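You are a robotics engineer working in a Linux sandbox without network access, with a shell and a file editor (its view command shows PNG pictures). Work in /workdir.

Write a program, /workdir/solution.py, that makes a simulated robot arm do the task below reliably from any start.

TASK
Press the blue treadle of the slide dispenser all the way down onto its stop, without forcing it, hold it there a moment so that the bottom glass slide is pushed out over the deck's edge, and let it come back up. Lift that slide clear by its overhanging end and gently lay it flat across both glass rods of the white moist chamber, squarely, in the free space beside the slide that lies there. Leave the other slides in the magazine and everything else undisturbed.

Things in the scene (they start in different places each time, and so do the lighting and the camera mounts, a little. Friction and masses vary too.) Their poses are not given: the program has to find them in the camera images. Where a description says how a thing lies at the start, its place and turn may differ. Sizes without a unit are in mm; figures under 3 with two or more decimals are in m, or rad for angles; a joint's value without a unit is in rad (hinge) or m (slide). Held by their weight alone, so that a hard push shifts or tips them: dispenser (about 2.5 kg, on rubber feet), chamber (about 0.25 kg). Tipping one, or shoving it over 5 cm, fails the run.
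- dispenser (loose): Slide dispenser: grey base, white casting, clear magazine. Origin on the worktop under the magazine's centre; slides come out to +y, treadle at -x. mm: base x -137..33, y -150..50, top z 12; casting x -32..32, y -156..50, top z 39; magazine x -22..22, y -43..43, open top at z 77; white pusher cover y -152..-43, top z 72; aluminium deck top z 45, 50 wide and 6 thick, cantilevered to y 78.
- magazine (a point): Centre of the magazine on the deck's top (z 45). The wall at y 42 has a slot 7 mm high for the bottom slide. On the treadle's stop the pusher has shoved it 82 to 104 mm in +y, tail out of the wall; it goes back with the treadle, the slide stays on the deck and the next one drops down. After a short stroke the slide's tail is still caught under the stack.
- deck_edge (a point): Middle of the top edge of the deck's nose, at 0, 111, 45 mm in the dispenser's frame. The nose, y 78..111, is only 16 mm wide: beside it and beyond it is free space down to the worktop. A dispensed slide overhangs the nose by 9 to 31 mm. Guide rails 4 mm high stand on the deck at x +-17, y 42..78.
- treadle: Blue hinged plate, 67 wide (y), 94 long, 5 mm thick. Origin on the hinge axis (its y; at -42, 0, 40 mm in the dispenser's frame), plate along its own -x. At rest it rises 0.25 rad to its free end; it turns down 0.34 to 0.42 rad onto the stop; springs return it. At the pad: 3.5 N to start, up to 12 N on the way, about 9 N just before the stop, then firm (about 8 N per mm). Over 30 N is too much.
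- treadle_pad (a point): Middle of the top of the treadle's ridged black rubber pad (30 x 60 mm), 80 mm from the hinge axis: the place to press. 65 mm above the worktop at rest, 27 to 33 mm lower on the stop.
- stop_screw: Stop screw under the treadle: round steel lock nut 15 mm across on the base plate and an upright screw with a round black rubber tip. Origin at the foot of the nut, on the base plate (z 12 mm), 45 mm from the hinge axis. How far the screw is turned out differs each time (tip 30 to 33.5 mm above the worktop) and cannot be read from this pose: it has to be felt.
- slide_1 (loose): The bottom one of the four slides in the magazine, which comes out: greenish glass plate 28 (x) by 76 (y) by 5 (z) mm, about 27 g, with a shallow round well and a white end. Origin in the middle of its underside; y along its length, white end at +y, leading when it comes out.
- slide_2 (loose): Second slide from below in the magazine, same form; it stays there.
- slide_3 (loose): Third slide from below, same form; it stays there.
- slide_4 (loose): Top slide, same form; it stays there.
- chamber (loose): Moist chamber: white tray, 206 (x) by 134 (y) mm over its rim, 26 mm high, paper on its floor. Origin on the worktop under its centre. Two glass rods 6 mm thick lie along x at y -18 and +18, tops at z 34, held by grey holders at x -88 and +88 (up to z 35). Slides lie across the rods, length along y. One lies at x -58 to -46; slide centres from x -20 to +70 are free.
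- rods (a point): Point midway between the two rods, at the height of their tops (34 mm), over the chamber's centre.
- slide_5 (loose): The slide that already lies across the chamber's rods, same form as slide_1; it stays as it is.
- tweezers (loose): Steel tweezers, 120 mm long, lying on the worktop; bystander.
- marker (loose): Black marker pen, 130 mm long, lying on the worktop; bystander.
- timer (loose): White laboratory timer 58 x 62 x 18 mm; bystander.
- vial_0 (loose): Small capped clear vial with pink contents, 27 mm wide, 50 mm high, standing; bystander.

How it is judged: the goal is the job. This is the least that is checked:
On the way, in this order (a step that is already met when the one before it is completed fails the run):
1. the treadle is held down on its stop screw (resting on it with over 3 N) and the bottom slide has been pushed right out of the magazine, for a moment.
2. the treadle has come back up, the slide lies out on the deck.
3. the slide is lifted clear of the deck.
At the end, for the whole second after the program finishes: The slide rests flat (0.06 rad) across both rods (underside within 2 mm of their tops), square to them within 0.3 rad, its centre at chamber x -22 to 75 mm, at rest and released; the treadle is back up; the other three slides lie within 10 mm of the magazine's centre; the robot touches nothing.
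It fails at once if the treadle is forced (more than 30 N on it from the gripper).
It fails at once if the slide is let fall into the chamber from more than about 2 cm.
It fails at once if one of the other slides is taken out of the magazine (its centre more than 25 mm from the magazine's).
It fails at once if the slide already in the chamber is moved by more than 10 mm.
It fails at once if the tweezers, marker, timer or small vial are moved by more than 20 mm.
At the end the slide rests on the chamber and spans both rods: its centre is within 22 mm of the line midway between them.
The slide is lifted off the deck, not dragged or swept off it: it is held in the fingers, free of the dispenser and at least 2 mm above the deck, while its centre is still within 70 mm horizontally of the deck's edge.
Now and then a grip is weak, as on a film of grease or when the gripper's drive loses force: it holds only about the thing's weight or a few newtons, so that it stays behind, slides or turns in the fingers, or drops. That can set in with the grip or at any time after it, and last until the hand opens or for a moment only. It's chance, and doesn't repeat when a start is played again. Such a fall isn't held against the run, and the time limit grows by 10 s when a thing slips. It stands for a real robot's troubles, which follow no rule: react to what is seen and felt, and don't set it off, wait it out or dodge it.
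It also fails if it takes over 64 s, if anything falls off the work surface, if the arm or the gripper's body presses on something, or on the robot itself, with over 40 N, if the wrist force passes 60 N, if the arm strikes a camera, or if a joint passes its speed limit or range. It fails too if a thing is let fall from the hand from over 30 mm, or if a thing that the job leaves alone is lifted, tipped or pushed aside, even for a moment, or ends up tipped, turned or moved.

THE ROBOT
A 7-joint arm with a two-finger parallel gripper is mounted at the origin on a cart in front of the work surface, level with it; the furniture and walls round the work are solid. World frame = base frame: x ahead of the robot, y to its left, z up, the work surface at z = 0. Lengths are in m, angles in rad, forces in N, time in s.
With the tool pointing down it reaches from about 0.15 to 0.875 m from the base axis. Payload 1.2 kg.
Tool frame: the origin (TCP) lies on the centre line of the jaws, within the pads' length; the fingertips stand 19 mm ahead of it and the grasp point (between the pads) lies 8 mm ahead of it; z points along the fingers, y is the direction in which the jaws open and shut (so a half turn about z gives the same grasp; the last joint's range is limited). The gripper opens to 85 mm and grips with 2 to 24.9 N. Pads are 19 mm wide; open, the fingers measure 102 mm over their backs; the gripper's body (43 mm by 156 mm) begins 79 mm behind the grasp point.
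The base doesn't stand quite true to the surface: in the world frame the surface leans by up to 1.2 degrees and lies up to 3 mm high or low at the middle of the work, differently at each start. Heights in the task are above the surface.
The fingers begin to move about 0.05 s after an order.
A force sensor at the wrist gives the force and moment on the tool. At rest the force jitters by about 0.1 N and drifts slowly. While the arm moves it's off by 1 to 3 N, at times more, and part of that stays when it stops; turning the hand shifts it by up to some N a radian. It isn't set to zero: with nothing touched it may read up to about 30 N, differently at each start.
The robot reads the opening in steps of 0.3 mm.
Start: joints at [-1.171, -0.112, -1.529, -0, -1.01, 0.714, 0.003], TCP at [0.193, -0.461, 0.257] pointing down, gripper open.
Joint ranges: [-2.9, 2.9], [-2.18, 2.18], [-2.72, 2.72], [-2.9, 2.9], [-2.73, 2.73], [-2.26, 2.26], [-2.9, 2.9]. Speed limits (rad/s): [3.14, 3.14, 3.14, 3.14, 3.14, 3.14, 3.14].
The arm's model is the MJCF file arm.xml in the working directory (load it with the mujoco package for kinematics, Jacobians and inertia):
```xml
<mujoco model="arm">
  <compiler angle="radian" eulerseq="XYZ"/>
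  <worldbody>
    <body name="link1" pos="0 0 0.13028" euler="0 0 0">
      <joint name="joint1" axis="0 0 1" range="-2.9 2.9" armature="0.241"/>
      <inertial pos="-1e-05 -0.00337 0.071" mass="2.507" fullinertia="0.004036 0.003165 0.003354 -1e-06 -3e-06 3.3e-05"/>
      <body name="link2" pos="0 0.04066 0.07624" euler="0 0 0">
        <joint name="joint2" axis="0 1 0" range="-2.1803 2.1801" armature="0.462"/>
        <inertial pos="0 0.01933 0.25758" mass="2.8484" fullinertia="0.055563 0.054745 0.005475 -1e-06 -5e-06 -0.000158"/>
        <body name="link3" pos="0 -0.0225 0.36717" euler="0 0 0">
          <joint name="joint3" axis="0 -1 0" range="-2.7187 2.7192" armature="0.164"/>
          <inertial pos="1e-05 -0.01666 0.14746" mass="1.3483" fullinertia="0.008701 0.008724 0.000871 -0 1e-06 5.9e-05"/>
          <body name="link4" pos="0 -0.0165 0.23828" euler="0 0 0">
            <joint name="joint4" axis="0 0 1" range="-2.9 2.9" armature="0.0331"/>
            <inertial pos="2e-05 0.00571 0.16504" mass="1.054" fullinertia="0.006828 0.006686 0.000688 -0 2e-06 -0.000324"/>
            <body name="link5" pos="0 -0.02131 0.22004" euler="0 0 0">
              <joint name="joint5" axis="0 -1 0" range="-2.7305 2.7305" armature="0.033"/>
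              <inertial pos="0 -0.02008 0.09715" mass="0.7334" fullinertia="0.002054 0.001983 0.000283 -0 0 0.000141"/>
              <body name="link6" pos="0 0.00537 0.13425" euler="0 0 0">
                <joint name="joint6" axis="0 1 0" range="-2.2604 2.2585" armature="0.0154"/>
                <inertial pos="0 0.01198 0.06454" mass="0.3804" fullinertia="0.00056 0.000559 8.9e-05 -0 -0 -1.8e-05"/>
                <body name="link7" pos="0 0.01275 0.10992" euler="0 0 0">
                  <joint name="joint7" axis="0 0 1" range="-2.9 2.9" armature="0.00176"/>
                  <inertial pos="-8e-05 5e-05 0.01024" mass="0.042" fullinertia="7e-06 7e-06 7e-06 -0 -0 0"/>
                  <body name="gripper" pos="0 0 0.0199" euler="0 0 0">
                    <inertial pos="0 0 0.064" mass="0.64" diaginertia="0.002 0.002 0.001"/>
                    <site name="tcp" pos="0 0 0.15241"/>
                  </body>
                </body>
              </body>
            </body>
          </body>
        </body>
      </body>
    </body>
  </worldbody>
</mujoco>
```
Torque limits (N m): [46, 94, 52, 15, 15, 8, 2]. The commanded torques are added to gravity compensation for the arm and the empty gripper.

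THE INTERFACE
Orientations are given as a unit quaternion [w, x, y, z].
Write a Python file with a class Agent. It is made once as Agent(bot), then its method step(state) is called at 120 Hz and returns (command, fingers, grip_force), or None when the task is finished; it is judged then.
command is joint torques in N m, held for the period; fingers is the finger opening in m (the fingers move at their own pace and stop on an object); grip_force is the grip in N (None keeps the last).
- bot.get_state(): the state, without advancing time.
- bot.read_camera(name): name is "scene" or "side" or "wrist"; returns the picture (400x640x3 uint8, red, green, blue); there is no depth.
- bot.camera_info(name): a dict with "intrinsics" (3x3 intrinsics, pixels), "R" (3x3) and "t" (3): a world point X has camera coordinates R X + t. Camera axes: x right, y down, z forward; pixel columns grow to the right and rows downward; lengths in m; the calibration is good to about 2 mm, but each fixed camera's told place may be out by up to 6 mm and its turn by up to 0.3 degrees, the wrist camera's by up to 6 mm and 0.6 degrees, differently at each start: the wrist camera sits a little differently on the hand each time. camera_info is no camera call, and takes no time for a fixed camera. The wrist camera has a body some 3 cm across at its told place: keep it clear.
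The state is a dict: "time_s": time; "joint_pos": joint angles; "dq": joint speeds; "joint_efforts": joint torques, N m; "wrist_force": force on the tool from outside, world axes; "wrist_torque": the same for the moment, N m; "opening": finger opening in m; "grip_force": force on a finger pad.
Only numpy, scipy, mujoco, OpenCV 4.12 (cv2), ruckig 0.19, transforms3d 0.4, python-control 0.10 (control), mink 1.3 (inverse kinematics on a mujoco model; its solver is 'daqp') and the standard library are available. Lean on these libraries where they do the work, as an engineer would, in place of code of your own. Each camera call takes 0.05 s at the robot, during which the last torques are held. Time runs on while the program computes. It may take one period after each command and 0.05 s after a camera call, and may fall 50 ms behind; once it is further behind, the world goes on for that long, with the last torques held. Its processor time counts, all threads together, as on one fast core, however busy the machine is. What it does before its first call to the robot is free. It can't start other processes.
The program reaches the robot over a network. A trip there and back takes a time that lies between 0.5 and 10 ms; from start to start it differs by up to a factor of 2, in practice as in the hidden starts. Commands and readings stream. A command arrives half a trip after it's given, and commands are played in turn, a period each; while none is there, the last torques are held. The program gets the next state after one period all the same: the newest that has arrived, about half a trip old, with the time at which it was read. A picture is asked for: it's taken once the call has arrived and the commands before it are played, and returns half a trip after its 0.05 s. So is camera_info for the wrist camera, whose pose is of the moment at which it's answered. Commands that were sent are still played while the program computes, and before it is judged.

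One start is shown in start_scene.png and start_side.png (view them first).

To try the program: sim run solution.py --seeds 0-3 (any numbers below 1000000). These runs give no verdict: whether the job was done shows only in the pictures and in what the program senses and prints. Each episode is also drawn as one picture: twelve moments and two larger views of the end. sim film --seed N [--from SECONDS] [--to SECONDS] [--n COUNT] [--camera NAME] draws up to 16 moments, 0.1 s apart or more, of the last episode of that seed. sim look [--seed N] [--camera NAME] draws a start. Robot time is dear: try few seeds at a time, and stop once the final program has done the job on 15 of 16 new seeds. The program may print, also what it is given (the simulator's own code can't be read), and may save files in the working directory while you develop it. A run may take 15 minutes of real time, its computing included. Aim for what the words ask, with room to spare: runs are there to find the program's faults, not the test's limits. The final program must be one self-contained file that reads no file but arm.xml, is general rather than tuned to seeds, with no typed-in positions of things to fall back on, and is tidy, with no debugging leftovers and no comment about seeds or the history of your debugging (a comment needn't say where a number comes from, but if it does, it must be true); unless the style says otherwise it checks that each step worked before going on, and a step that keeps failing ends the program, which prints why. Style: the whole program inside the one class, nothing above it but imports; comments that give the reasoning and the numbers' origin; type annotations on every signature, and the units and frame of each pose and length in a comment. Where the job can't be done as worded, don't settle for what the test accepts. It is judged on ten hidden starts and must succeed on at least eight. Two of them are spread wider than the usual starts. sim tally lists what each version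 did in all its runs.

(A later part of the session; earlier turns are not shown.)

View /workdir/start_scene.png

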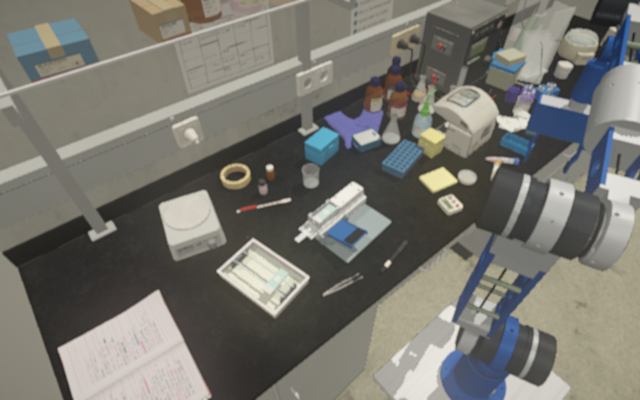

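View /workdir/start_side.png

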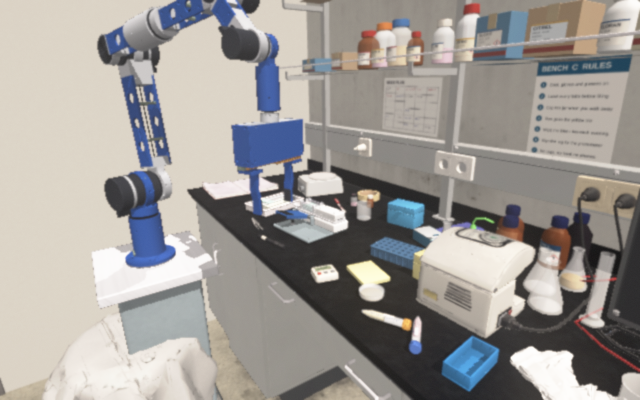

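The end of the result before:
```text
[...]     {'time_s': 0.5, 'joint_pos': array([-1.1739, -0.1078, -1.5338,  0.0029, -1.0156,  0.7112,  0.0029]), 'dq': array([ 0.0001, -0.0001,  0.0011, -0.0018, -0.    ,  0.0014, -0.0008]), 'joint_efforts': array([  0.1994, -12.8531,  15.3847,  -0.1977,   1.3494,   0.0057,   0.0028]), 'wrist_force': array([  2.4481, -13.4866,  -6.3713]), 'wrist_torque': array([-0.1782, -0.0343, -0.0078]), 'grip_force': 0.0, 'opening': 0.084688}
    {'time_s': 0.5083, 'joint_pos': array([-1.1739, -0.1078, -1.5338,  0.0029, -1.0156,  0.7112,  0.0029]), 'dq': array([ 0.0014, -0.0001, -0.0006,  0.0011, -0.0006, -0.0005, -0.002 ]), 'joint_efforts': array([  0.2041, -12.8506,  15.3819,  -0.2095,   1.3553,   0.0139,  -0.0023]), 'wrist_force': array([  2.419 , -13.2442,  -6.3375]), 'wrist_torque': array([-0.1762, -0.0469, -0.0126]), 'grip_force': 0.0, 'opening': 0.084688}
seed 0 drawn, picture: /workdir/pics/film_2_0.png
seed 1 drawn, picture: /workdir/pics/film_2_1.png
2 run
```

```bash
cd /workdir; cat > base.py <<'E'
import numpy as np, mujoco, cv2, mink, pickle, time
from ruckig import Ruckig, InputParameter, Trajectory
from scipy.spatial.transform import Rotation
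np.set_printoptions(precision=4,suppress=True,linewidth=170)
class Base:
    DT=1/120
    def __init__(s,bot):
        s.bot=bot
        s.m=mujoco.MjModel.from_xml_path('arm.xml'); s.m.opt.gravity[:]=0; s.d=mujoco.MjData(s.m)
        s.cfg=mink.Configuration(s.m)
        s.task=mink.FrameTask('tcp','site',1.0,0.3); s.post=mink.PostureTask(s.m,cost=1e-3)
        s.st=bot.get_state(); q=s.st['joint_pos']
        s.cfg.update(q); s.q0=q.copy()
        p,R=s.fk(q)
        s.ref=np.r_[p,np.arctan2(R[1,0],R[0,0]),0,0]
        s.qr=q.copy(); s.vr=np.zeros(7); s.ar=np.zeros(7); s.I=np.zeros(7)
        s.fing=0.085; s.gf=20; s.log=[]; s.shots=[]
        s.g=s.main()
    def fk(s,q):
        s.d.qpos[:]=q; mujoco.mj_kinematics(s.m,s.d)
        return s.d.site_xpos[0].copy(), s.d.site_xmat[0].reshape(3,3).copy()
    def rot(s,r):
        return Rotation.from_euler('ZYX',[r[3],r[4],np.pi+r[5]]).as_matrix()
    def ik(s,r):
        s.task.set_target(mink.SE3.from_rotation_and_translation(mink.SO3.from_matrix(s.rot(r)),r[:3]))
        q=s.cfg.q; t=q.copy(); t[[3,5]]+=0.02*(np.array([0,0.714])-q[[3,5]]); s.post.set_target(t)
        for _ in range(2):
            s.cfg.integrate_inplace(mink.solve_ik(s.cfg,[s.task,s.post],1.0,'daqp',damping=1e-9,limits=[]),1.0)
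        return s.cfg.q
    def move(s,goal,v=0.4,a=1.0):
        inp=InputParameter(6); inp.current_position=list(s.ref); inp.target_position=list(goal)
        inp.max_velocity=[v]*3+[1.5]*3; inp.max_acceleration=[a]*3+[4]*3; inp.max_jerk=[6*a]*3+[25]*3
        tr=Trajectory(6); Ruckig(6).calculate(inp,tr); t0=s.st['time_s']; t=0
        while t<tr.duration:
            t+=s.DT
            s.ref=np.array(tr.at_time(min(t,tr.duration))[0]); yield
    def wait(s,T):
        for _ in range(int(T*120)): yield
    def snap(s,name='wrist'):
        im=s.bot.read_camera(name); i=s.bot.camera_info(name)
        s.shots.append(dict(im=im,info=i,st=dict(s.st),name=name,tcp=s.fk(s.st['joint_pos'])))
    def step(s,st):
        s.st=st
        try: next(s.g)
        except StopIteration:
            pickle.dump((s.shots,s.log),open(f'd/{s.tag}.pkl','wb')); return None
        t0=time.process_time()
        q=s.ik(s.ref); v=(q-s.qr)/s.DT; a=(v-s.vr)/s.DT
        if len(s.log)<3: v*=0;a*=0
        qo=s.qr; s.qr=q; s.vr=v
        d=s.d; d.qpos[:]=st['joint_pos']; d.qvel[:]=v; mujoco.mj_forward(s.m,d)
        M=np.zeros((7,7)); mujoco.mj_fullM(s.m,d,M) if s.newapi else mujoco.mj_fullM(s.m,M,d.qM)
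        e=qo-v*s.DT-st['joint_pos']; ed=v-st['dq']
        w=22
        Kp=M*w*w+np.diag([0,0,0,10,10,8,1.5]); Kd=M*1.6*w+np.diag([0,0,0,.3,.3,.2,.02])
        s.I+=Kp@e*5*s.DT
        tau=M@a+d.qfrc_bias+Kp@e+Kd@ed+s.I
        s.log.append(np.r_[st['time_s'],qo,st['joint_pos'],st['dq'],tau,s.I,st['wrist_force'],st['wrist_torque'],s.ref,s.fk(st['joint_pos'])[0],st['opening'],st['grip_force'],time.process_time()-t0,st['joint_efforts'],M@a+d.qfrc_bias])
        return tau,s.fing,s.gf
    newapi='d:' in mujoco.mj_fullM.__doc__.split('\n')[0]
E
python - <<'E'
import mujoco,cv2,numpy as np
print(mujoco.__version__,mujoco.mj_fullM.__doc__)
K=np.array([[388.0133,0,325.5389],[0,388.0133,207.0899],[0,0,1]]);R=np.array([[-0.6357, -0.7715, -0.0268],[-0.5794,  0.4998, -0.6438],[ 0.5101, -0.3937, -0.7647]]);C=np.array([-0.0284,0.3911,0.9157])
def bp(u,v,z):
    r=R.T@np.linalg.solve(K,[u,v,1]);return C+r*(z-C[2])/r[2]
for n,a in dict(pad=(346,218,.06),mag=(322,200,.07),nose=(293,222,.045),ch=(227,296,.03),wall=(200,190,0),post=(100,228,0),post2=(305,128,0),edge=(330,330,0),bal=(188,220,.05),nb=(130,350,0)).items():print(n,bp(*a))
E
```

```text
3.10.0 mj_fullM(m: mujoco._structs.MjModel, d: mujoco._structs.MjData, dst: typing.Annotated[numpy.typing.NDArray[numpy.float64], "[m, n]", "flags.writeable", "flags.c_contiguous"]) -> None

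Convert sparse inertia matrix into full (i.e. dense) matrix.

pad [ 0.47384314 -0.06754503  0.06      ]
mag [ 0.56314127 -0.05360345  0.07      ]
nose [0.57015228 0.04843955 0.045     ]
ch [0.49864411 0.30966605 0.03      ]
wall [0.90444245 0.18208032 0.        ]
post [0.96273467 0.48652442 0.        ]
post2 [ 9.30468860e-01 -2.67709742e-01  1.11022302e-16]
edge [0.2733129  0.16027183 0.        ]
bal [0.76990227 0.27562007 0.05      ]
nb [0.54332334 0.55711445 0.        ]
```

```bash
cd /workdir; cat > p1.py <<'E'
import sys; sys.path.insert(0,'/workdir')
from base import *
class Agent(Base):
    tag='p1'
    def look(s,x,y,z,yaw):
        o=(0.07-(z+0.132-0.04)*0.276)*np.array([np.cos(yaw),np.sin(yaw)])
        yield from s.move([x+o[0],y+o[1],z,yaw,0,0]); yield from s.wait(.4); s.snap(); yield
    def main(s):
        yield from s.wait(.2); s.snap('scene'); yield; s.snap('side'); yield
        P=np.pi
        yield from s.look(.54,-.05,.18,P/2+.3)
        yield from s.look(.54,-.05,.16,P)
        yield from s.look(.54,-.02,.16,1.5*P)
        yield from s.look(.5,.31,.14,1.5*P)
        yield from s.look(.5,.31,.14,P)
        s.fing=0
        yield from s.move([.474,-.0675,.14,1.5*P,0,0]); yield from s.wait(.3); s.snap(); yield
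        yield from s.move([.474,-.0675,.095,1.5*P,0,0]); yield from s.wait(.4); s.snap(); yield
        f0=s.st['wrist_force'][2]
        while s.st['wrist_force'][2]-f0<17 and s.ref[2]>0.04:
            s.ref[2]-=0.015/120; yield
        yield from s.wait(.6); s.snap(); yield
        yield from s.move([.474,-.0675,.1,1.5*P,0,0],v=.04)
        s.fing=0.085
        yield from s.move([.474,-.0675,.14,1.5*P,0,0])
        yield from s.look(.57,.04,.13,1.5*P)
        s.fing=0.05
        yield from s.move([.57,.06,.09,1.5*P,0,0]); yield from s.wait(.4); s.snap(); yield
E
sim run p1.py --seeds 0; python - <<'E'
import pickle,cv2,numpy as np
S,L=pickle.load(open('/workdir/d/p1.pkl','rb'));L=np.array(L)
ims=[s['im'][...,::-1] for s in S]
while len(ims)%3: ims.append(ims[0]*0)
cv2.imwrite('/workdir/m.png',np.vstack([np.hstack(ims[i:i+3]) for i in range(0,len(ims),3)]))
import matplotlib.pyplot as P
f,a=P.subplots(7,1,figsize=(18,18));t=L[:,0]
a[0].plot(t,(L[:,1:8]-L[:,8:15])*1e3);a[0].legend(list('1234567'));a[1].plot(t,(L[:,48:51]-L[:,42:45])*1e3);a[2].plot(t,L[:,36:39]-L[0,36:39]);a[3].plot(t,L[:,29:36]);a[4].plot(t,L[:,15:22]);a[5].plot(t,L[:,8:15]);a[6].plot(t,L[:,53]*1e3);a[6].plot(t[1:],np.diff(t)*1e3)
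for x in a:x.grid()
P.tight_layout();P.savefig('/workdir/g.png')
E
```

View /workdir/m.png

View /workdir/g.png

```text
seed 0: stopped at 4.23 s: joint 6 passed its speed limit (4.23 s)
  peaks (forces smoothed over 0.04 s; joint_speed as a share of its limit): {'wrist_N': 28.45, 'joint_speed': 1.23}
seed 0 drawn, picture: /workdir/pics/film_3_0.png
1 run
Traceback (most recent call last):
  File "<stdin>", line 2, in <module>
FileNotFoundError: [Errno 2] No such file or directory: '/workdir/d/p1.pkl'
```

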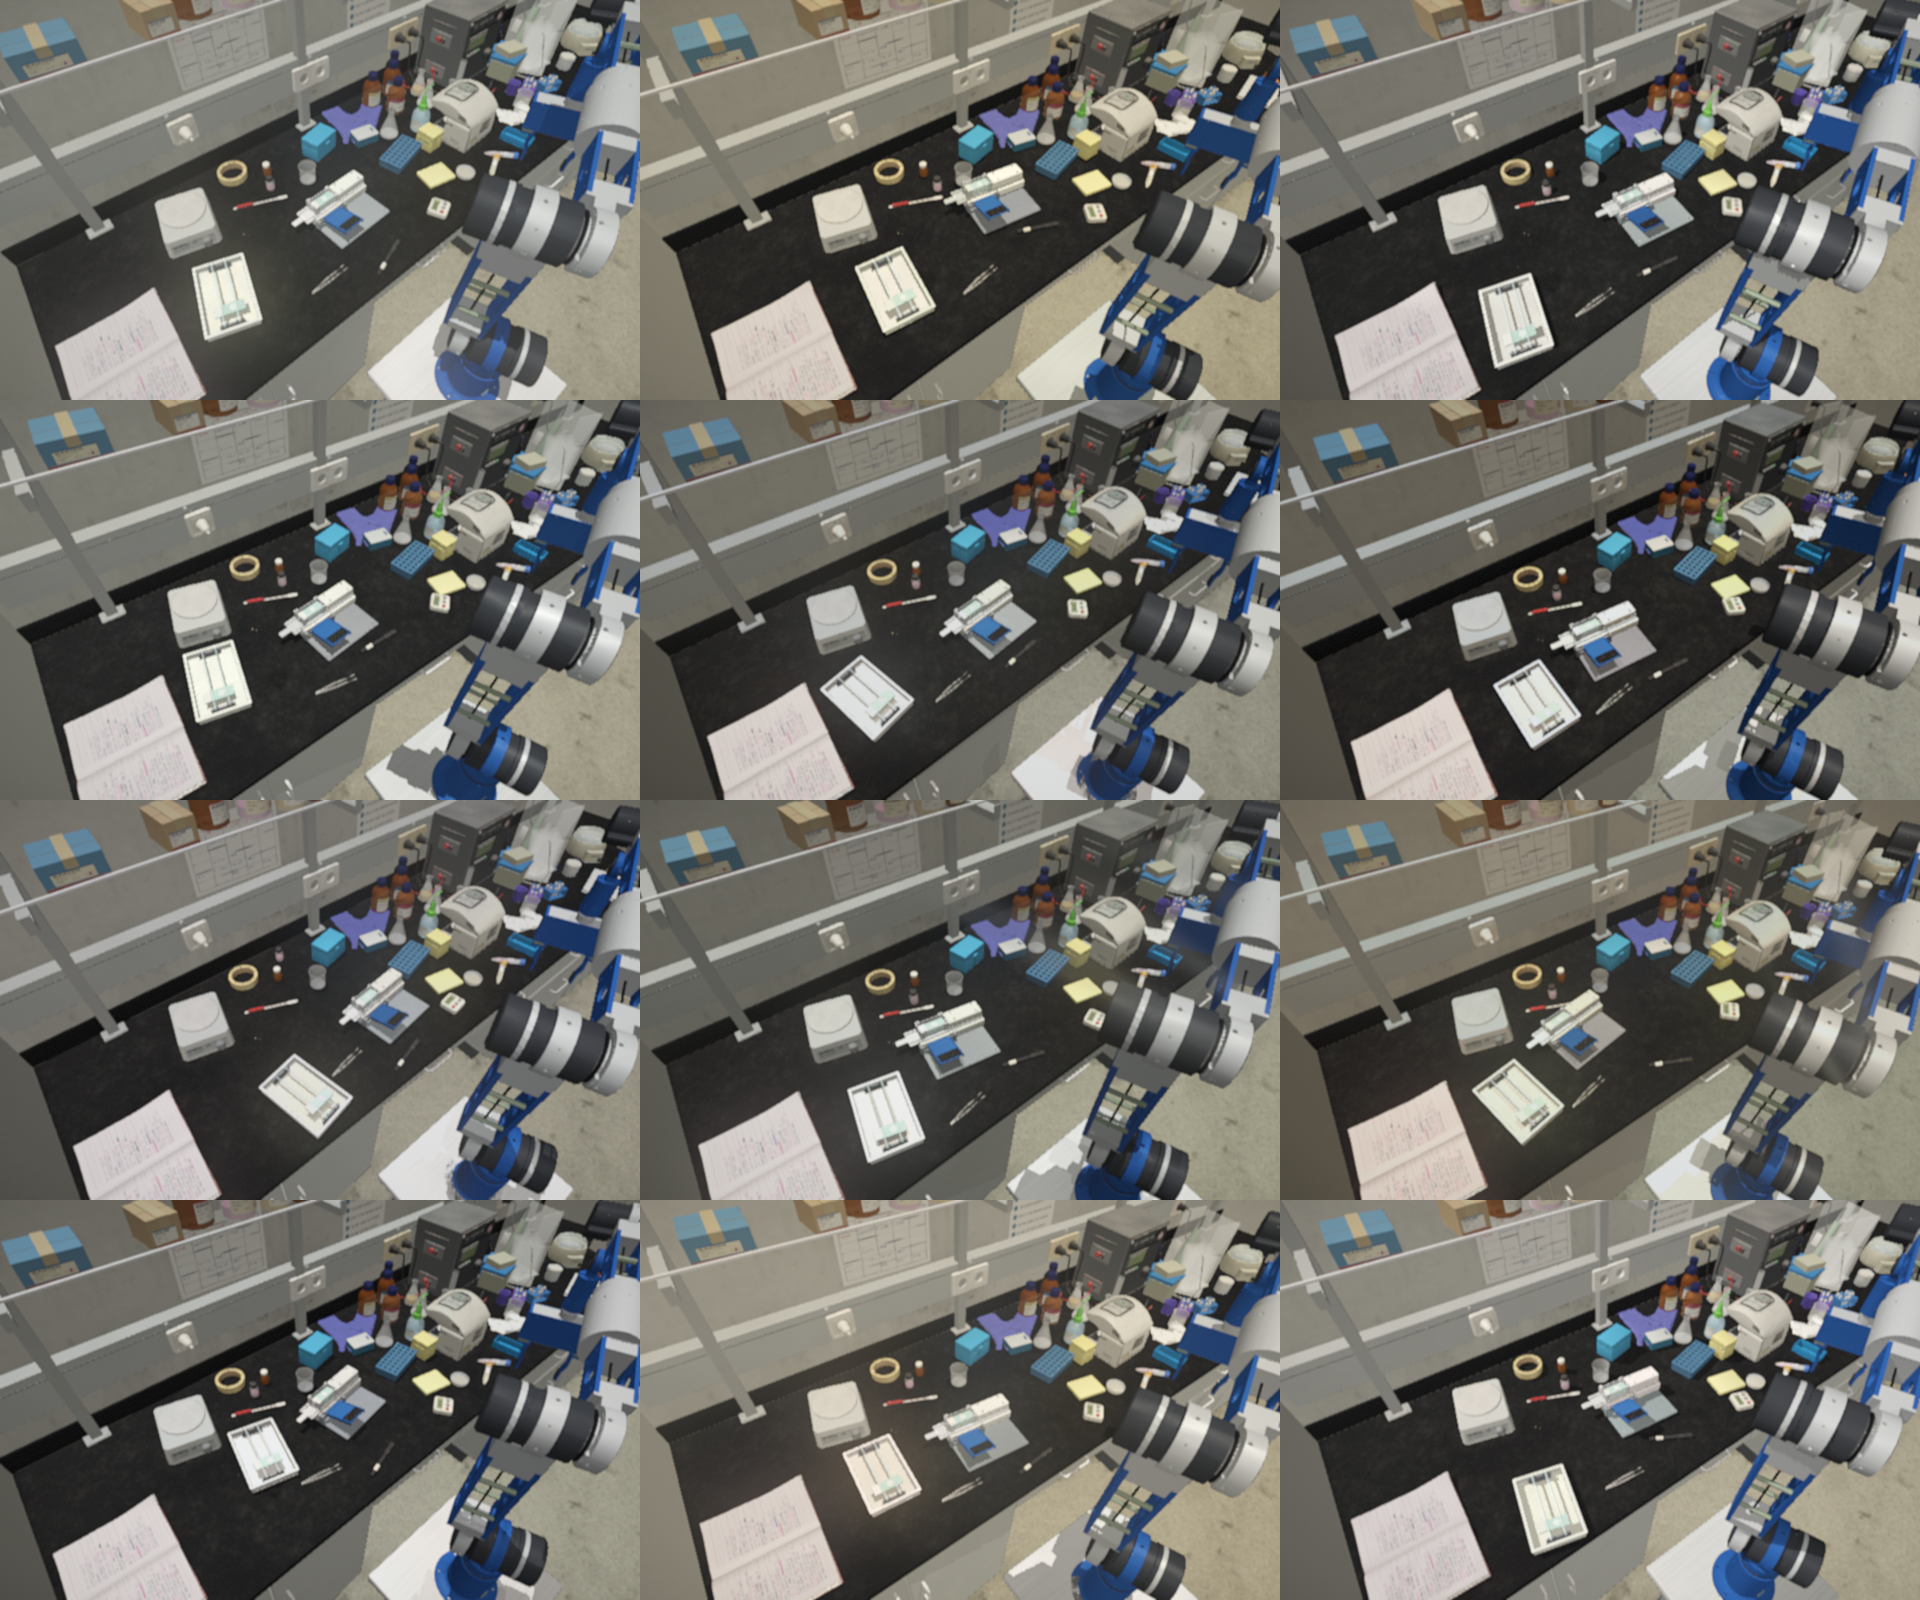

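```text
The path /workdir/g.png does not exist. Please provide a valid path.
```

```bash
cd /workdir; python - <<'E'
s=open('base.py').read()
s=s.replace("w=22","w=16").replace("[0,0,0,10,10,8,1.5]","[0,0,0,3,3,2,0.5]").replace("[0,0,0,.3,.3,.2,.02]","[0,0,0,.1,.1,.05,.01]").replace("Kp@e*5","Kp@e*3")
s=s.replace("try: next(s.g)","try:\n            if np.abs(st['dq']).max()>2.2: raise StopIteration\n            next(s.g)")
open('base.py','w').write(s)
E
cat > show.py <<'E'
import pickle,cv2,numpy as np,sys
S,L=pickle.load(open(f'/workdir/d/{sys.argv[1]}.pkl','rb'));L=np.array(L)
ims=[s['im'][...,::-1] for s in S]
while len(ims)%3: ims.append(ims[0]*0)
cv2.imwrite('/workdir/m.png',np.vstack([np.hstack(ims[i:i+3]) for i in range(0,len(ims),3)]))
import matplotlib.pyplot as P
f,a=P.subplots(7,1,figsize=(18,18));t=L[:,0]
a[0].plot(t,(L[:,1:8]-L[:,8:15])*1e3);a[0].legend(list('1234567'));a[1].plot(t,(L[:,48:51]-L[:,42:45])*1e3);a[2].plot(t,L[:,36:39]-L[0,36:39]);a[3].plot(t,L[:,29:36]);a[4].plot(t,L[:,15:22]);a[5].plot(t,L[:,8:15]);a[6].plot(t,L[:,53]*1e3);a[6].plot(t[1:],np.diff(t)*1e3)
for x in a:x.grid()
P.tight_layout();P.savefig('/workdir/g.png')
E
sim run p1.py --seeds 0; python show.py p1
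```

View /workdir/g.png

```text
seed 0: ran (22.45 s)
  peaks (forces smoothed over 0.04 s; joint_speed as a share of its limit): {'wrist_N': 21.39, 'joint_speed': 0.81}
seed 0 drawn, picture: /workdir/pics/film_4_0.png
1 run
```

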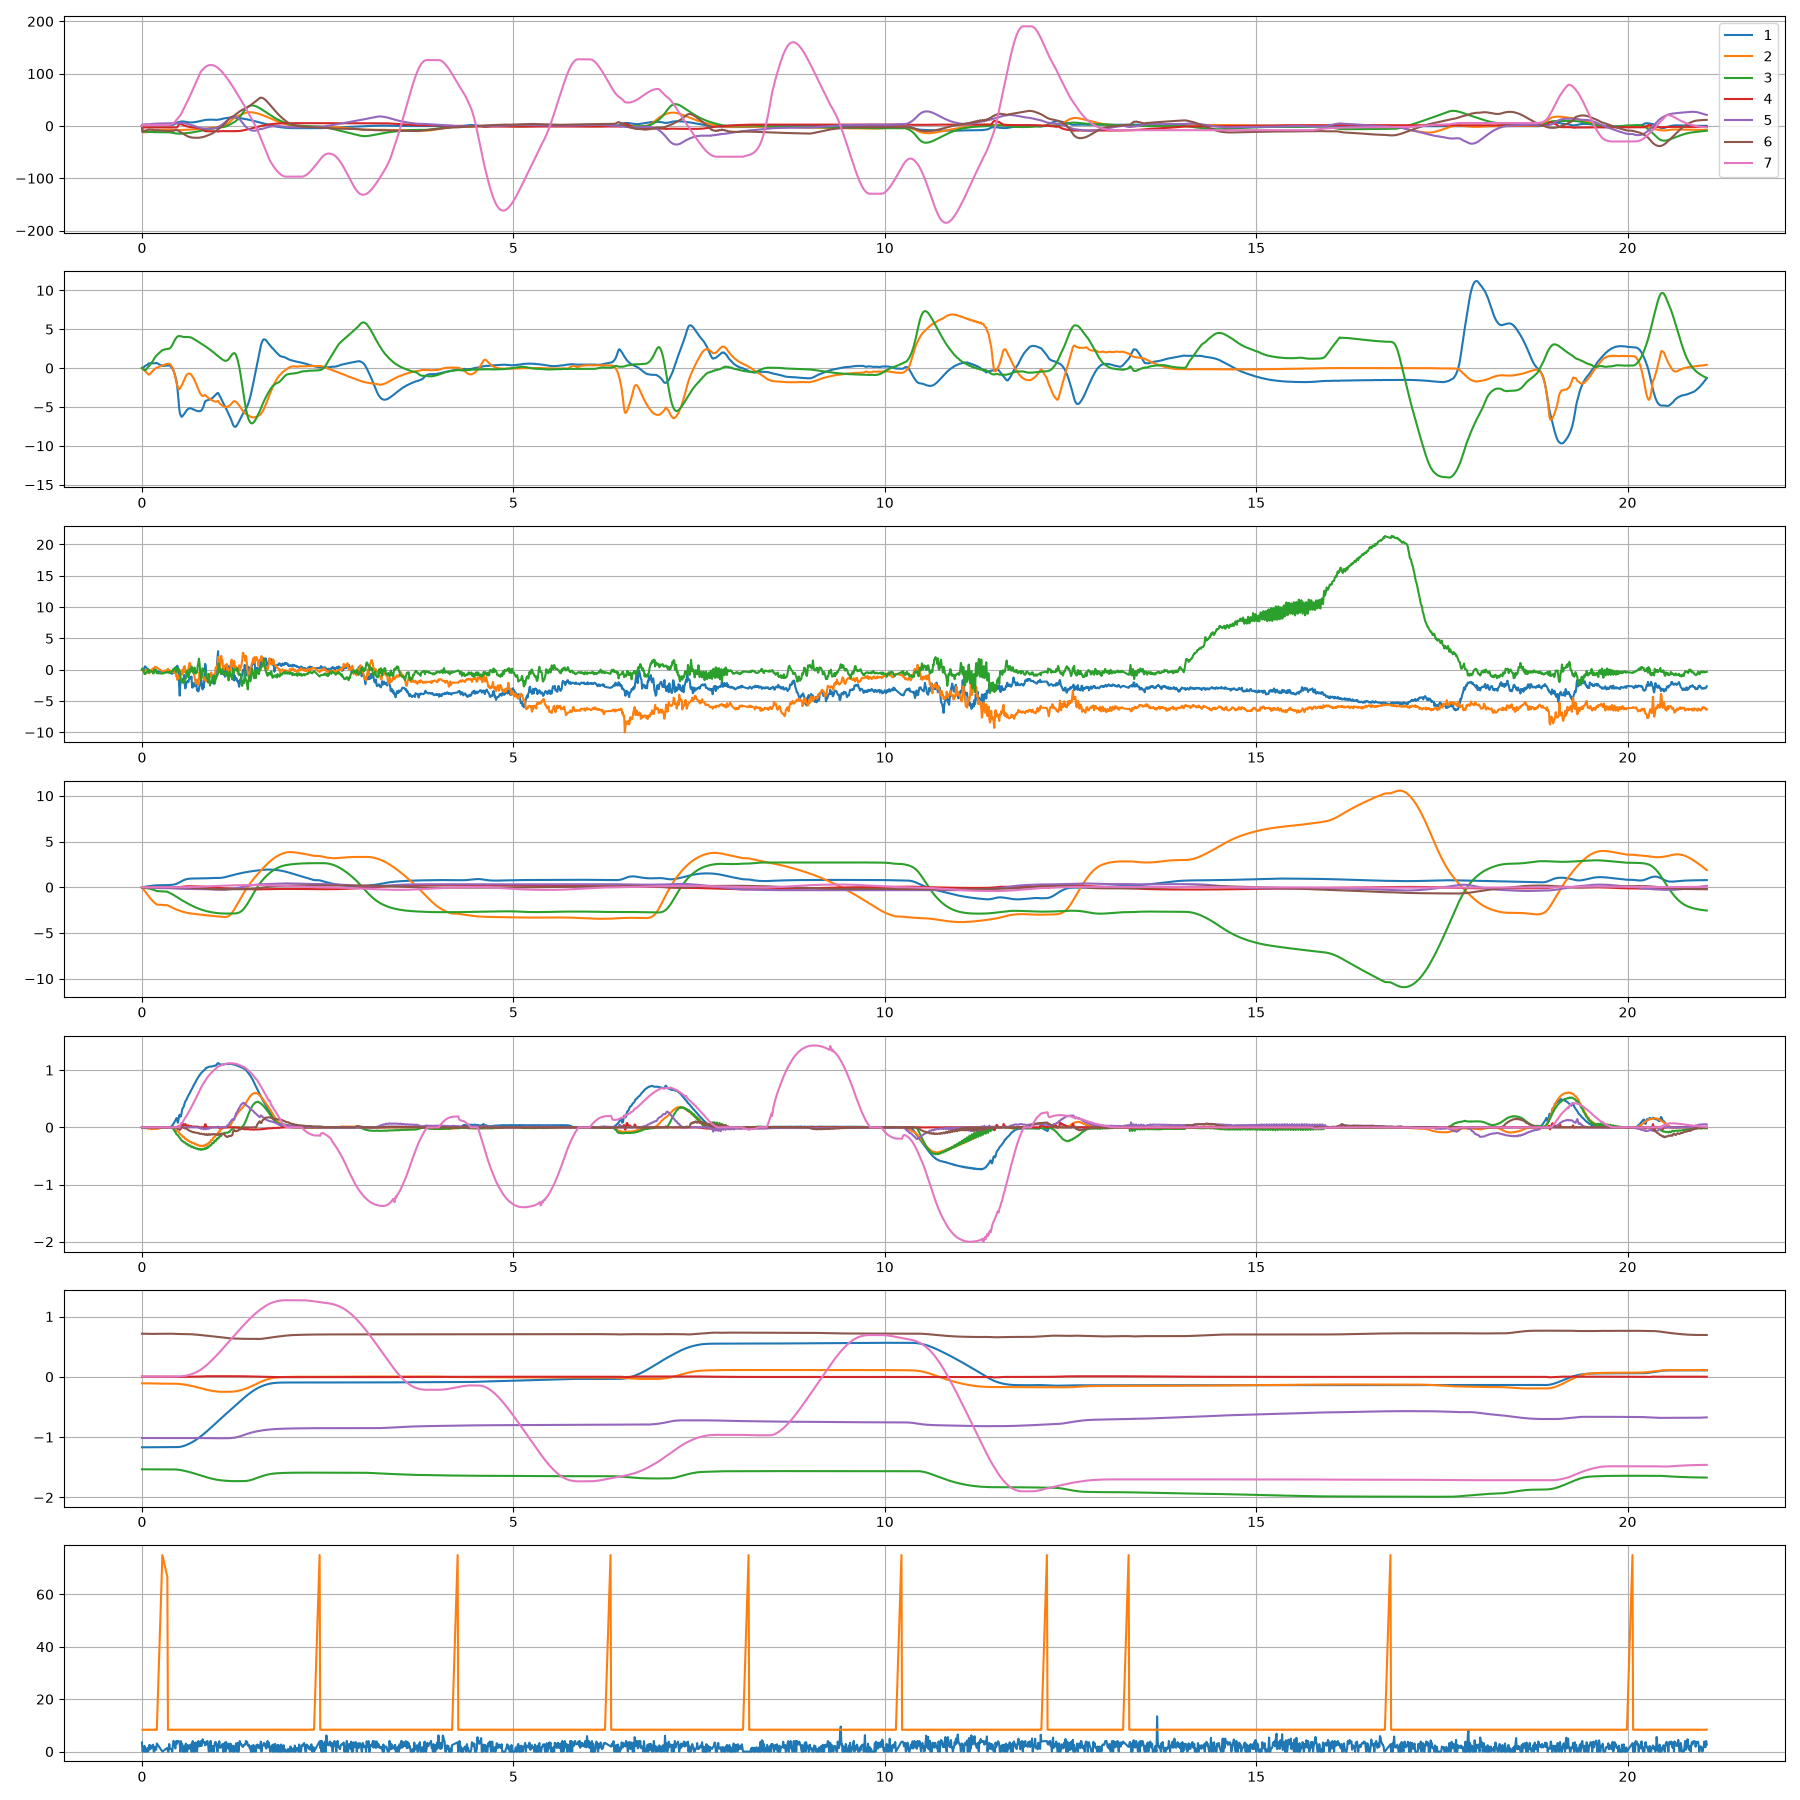

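View /workdir/m.png

```bash
cd /workdir; python - <<'E'
import pickle,numpy as np,matplotlib.pyplot as P,mujoco
from scipy.signal import savgol_filter as sg
S,L=pickle.load(open('d/p1.pkl','rb'));L=np.array(L);t=L[:,0]
m=mujoco.MjModel.from_xml_path('arm.xml');m.opt.gravity[:]=0;d=mujoco.MjData(m)
q=L[:,8:15];v=sg(L[:,15:22],15,2,axis=0);a=sg(L[:,15:22],15,2,deriv=1,delta=1/120,axis=0);tau=sg(L[:,22:29],15,2,axis=0)
r=[]
for i in range(len(t)):
    d.qpos[:]=q[i];d.qvel[:]=v[i];d.qacc[:]=a[i];mujoco.mj_inverse(m,d);r.append(tau[max(i-2,0)]-d.qfrc_inverse)
r=np.array(r);ok=(t<14)|(t>18)
f,A=P.subplots(4,4,figsize=(20,16));A=A.ravel()
for j in range(7):A[j].scatter(v[ok,j],r[ok,j],s=4,c=t[ok]);A[j].grid();A[j].set_title(j+1)
k=(t>10.8)&(t<11.4);A[7].plot(t[k],L[k,15:22]-v[k],'.-');A[7].legend(list('1234567'))
k=(t>15.3)&(t<15.8);A[8].plot(t[k],L[k,15:22],'.-')
k=(t>13.6)&(t<18.3);A[9].plot(L[k,50],L[k,38]-L[0,38]);A[9].grid()
for j,x in zip([0,1,2,4,5,6],A[10:]):x.plot(q[ok,j],r[ok,j],'.-',ms=2)
P.tight_layout();P.savefig('g.png')
np.set_printoptions(precision=4,suppress=True)
for s in S[2:]:
    p,R=s['tcp'];Rc=s['info']['R'];C=-Rc.T@s['info']['t'];print(s['st']['time_s'],p,R.T@(C-p),(R.T@Rc.T)[:,2],(R.T@Rc.T)[0,0],s['st']['opening'])
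E
```

View /workdir/g.png

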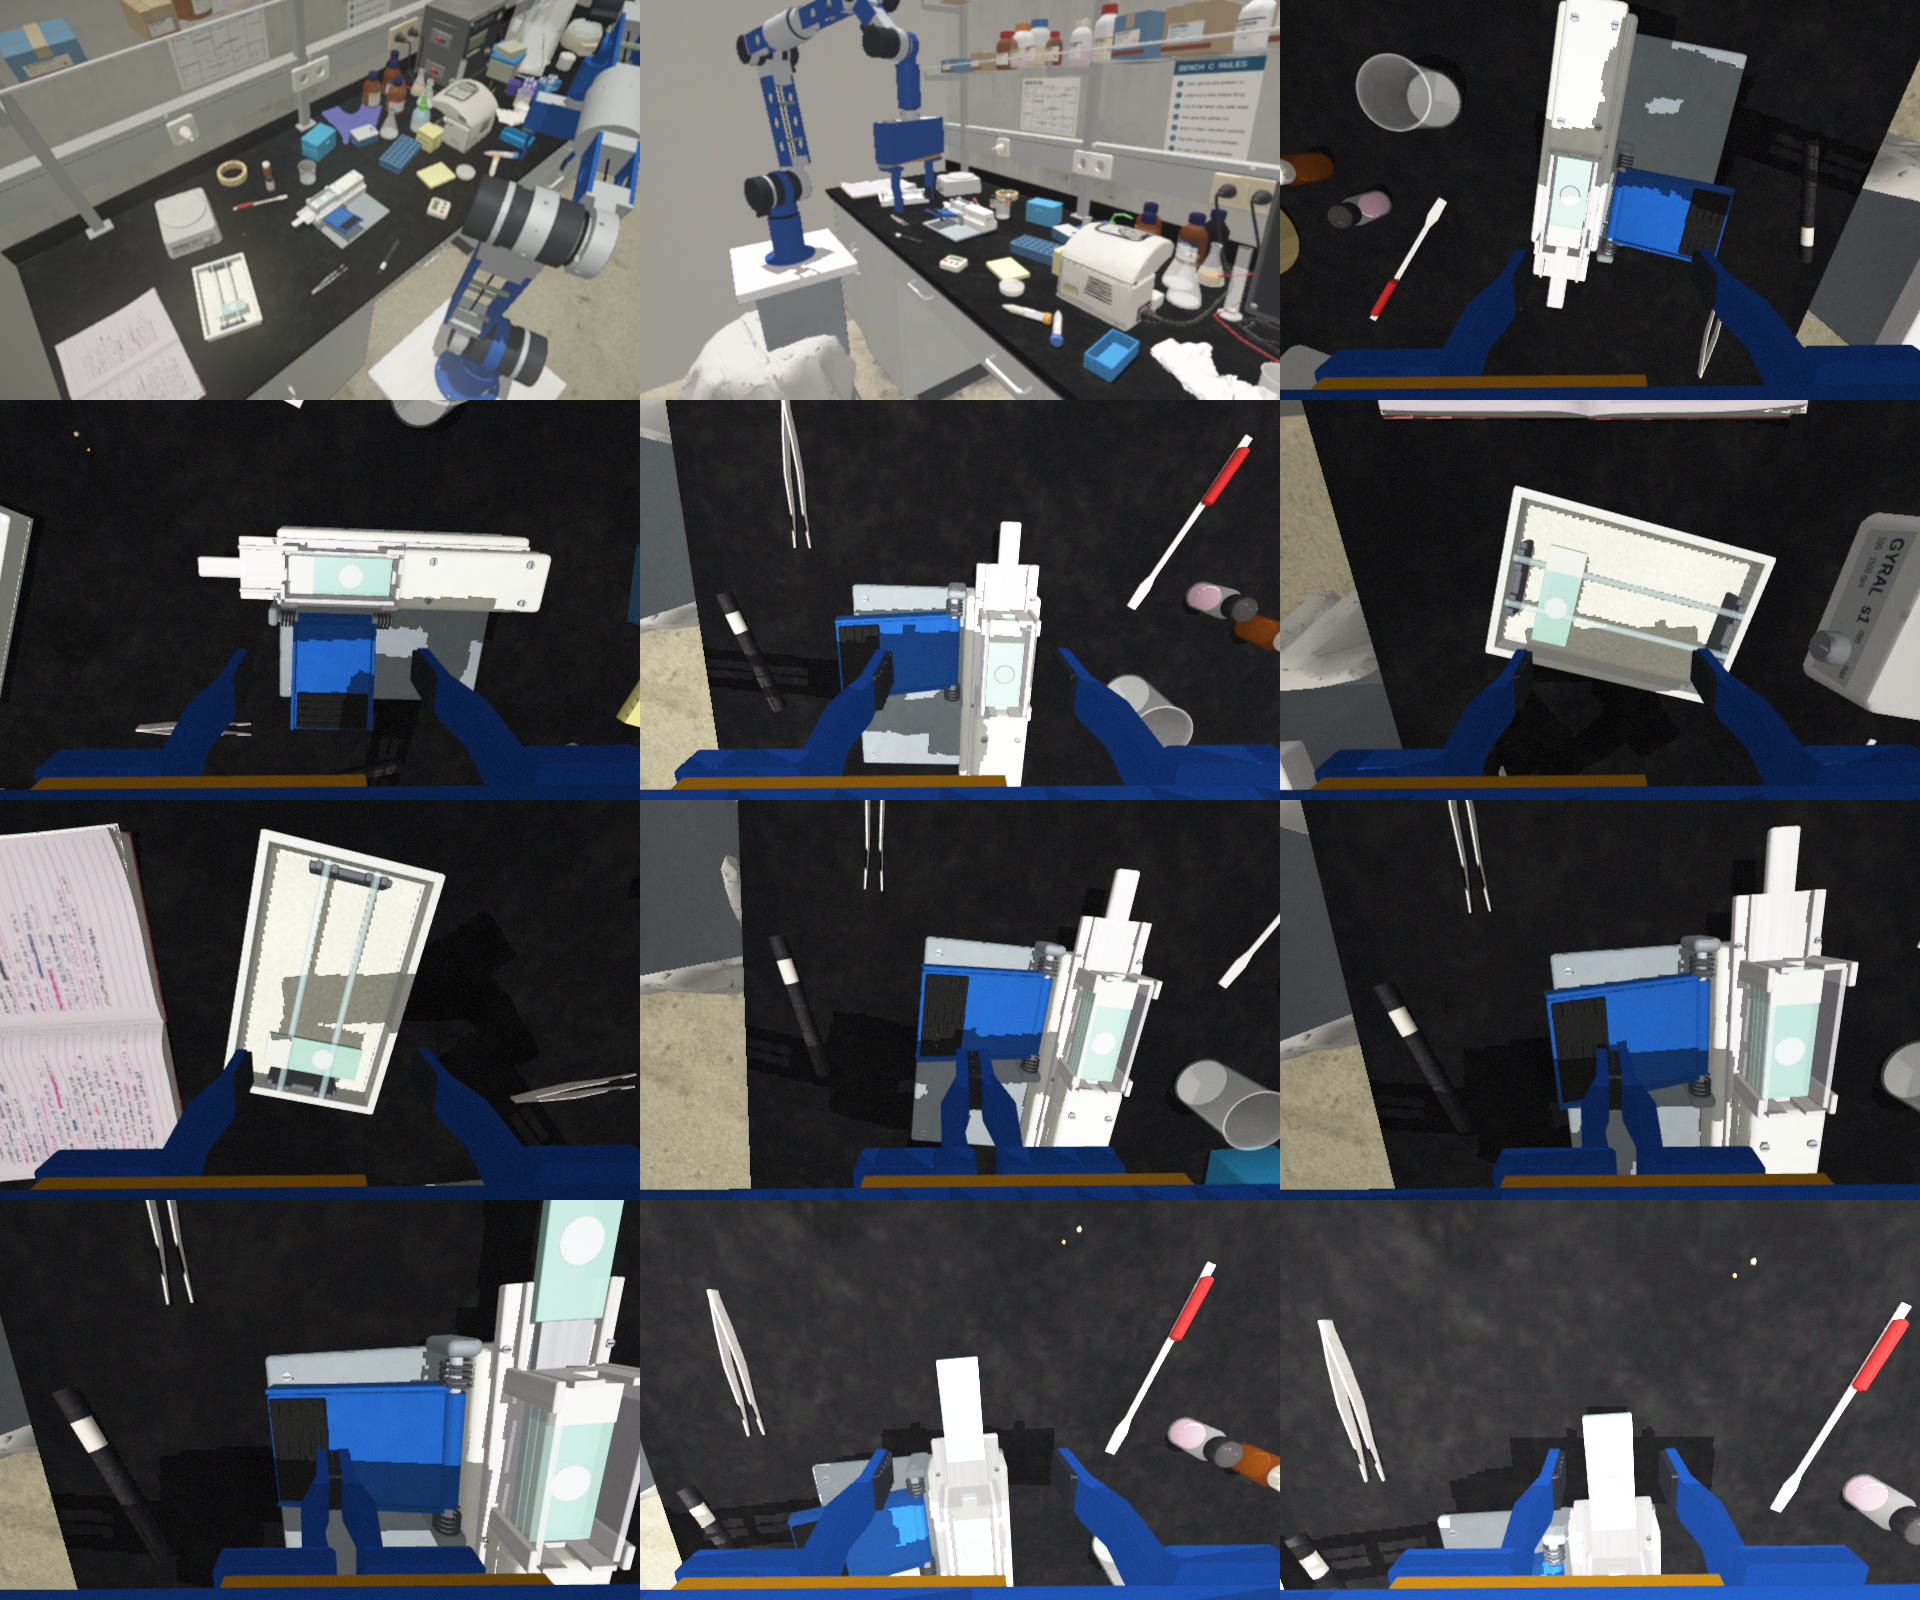

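```text
2.3167 [ 0.5417 -0.0546  0.1797] [-0.0704  0.005  -0.1318] [ 0.2666 -0.0034  0.9638] -0.01227685320646474 0.084688
4.175 [ 0.5392 -0.0499  0.1597] [-0.0705  0.003  -0.1319] [0.2652 0.0044 0.9642] 0.015901672888714097 0.084688
6.2333 [ 0.5406 -0.0201  0.1601] [-0.0705  0.003  -0.1317] [0.2665 0.0041 0.9638] 0.016324139490033345 0.084688
8.0917 [0.5    0.3046 0.1396] [-0.0702  0.0045 -0.1316] [0.2673 0.0003 0.9636] -0.002745763230074921 0.084688
10.15 [0.494  0.3094 0.1402] [-0.0703  0.0053 -0.132 ] [ 0.2663 -0.0039  0.9639] -0.016821881228728075 0.084688
12.1083 [ 0.4765 -0.0676  0.1396] [-0.0696  0.0031 -0.1319] [0.2656 0.009  0.964 ] 0.02327122588424074 0.000316
13.2083 [ 0.4744 -0.0654  0.0948] [-0.0703  0.0037 -0.1318] [ 0.267  -0.0014  0.9637] -0.000248992285649698 0.000316
16.7333 [ 0.4725 -0.0675  0.0556] [-0.0704  0.0041 -0.1318] [0.2665 0.0005 0.9638] -0.0002533455278164328 0.000316
19.9917 [0.5727 0.0328 0.1303] [-0.0704  0.0042 -0.1318] [0.2665 0.0006 0.9638] -0.0002132570939940528 0.084688
21.0667 [0.5687 0.0604 0.0887] [-0.0705  0.0036 -0.1315] [ 0.2663 -0.0019  0.9639] 0.00026716961573880086 0.049928
```

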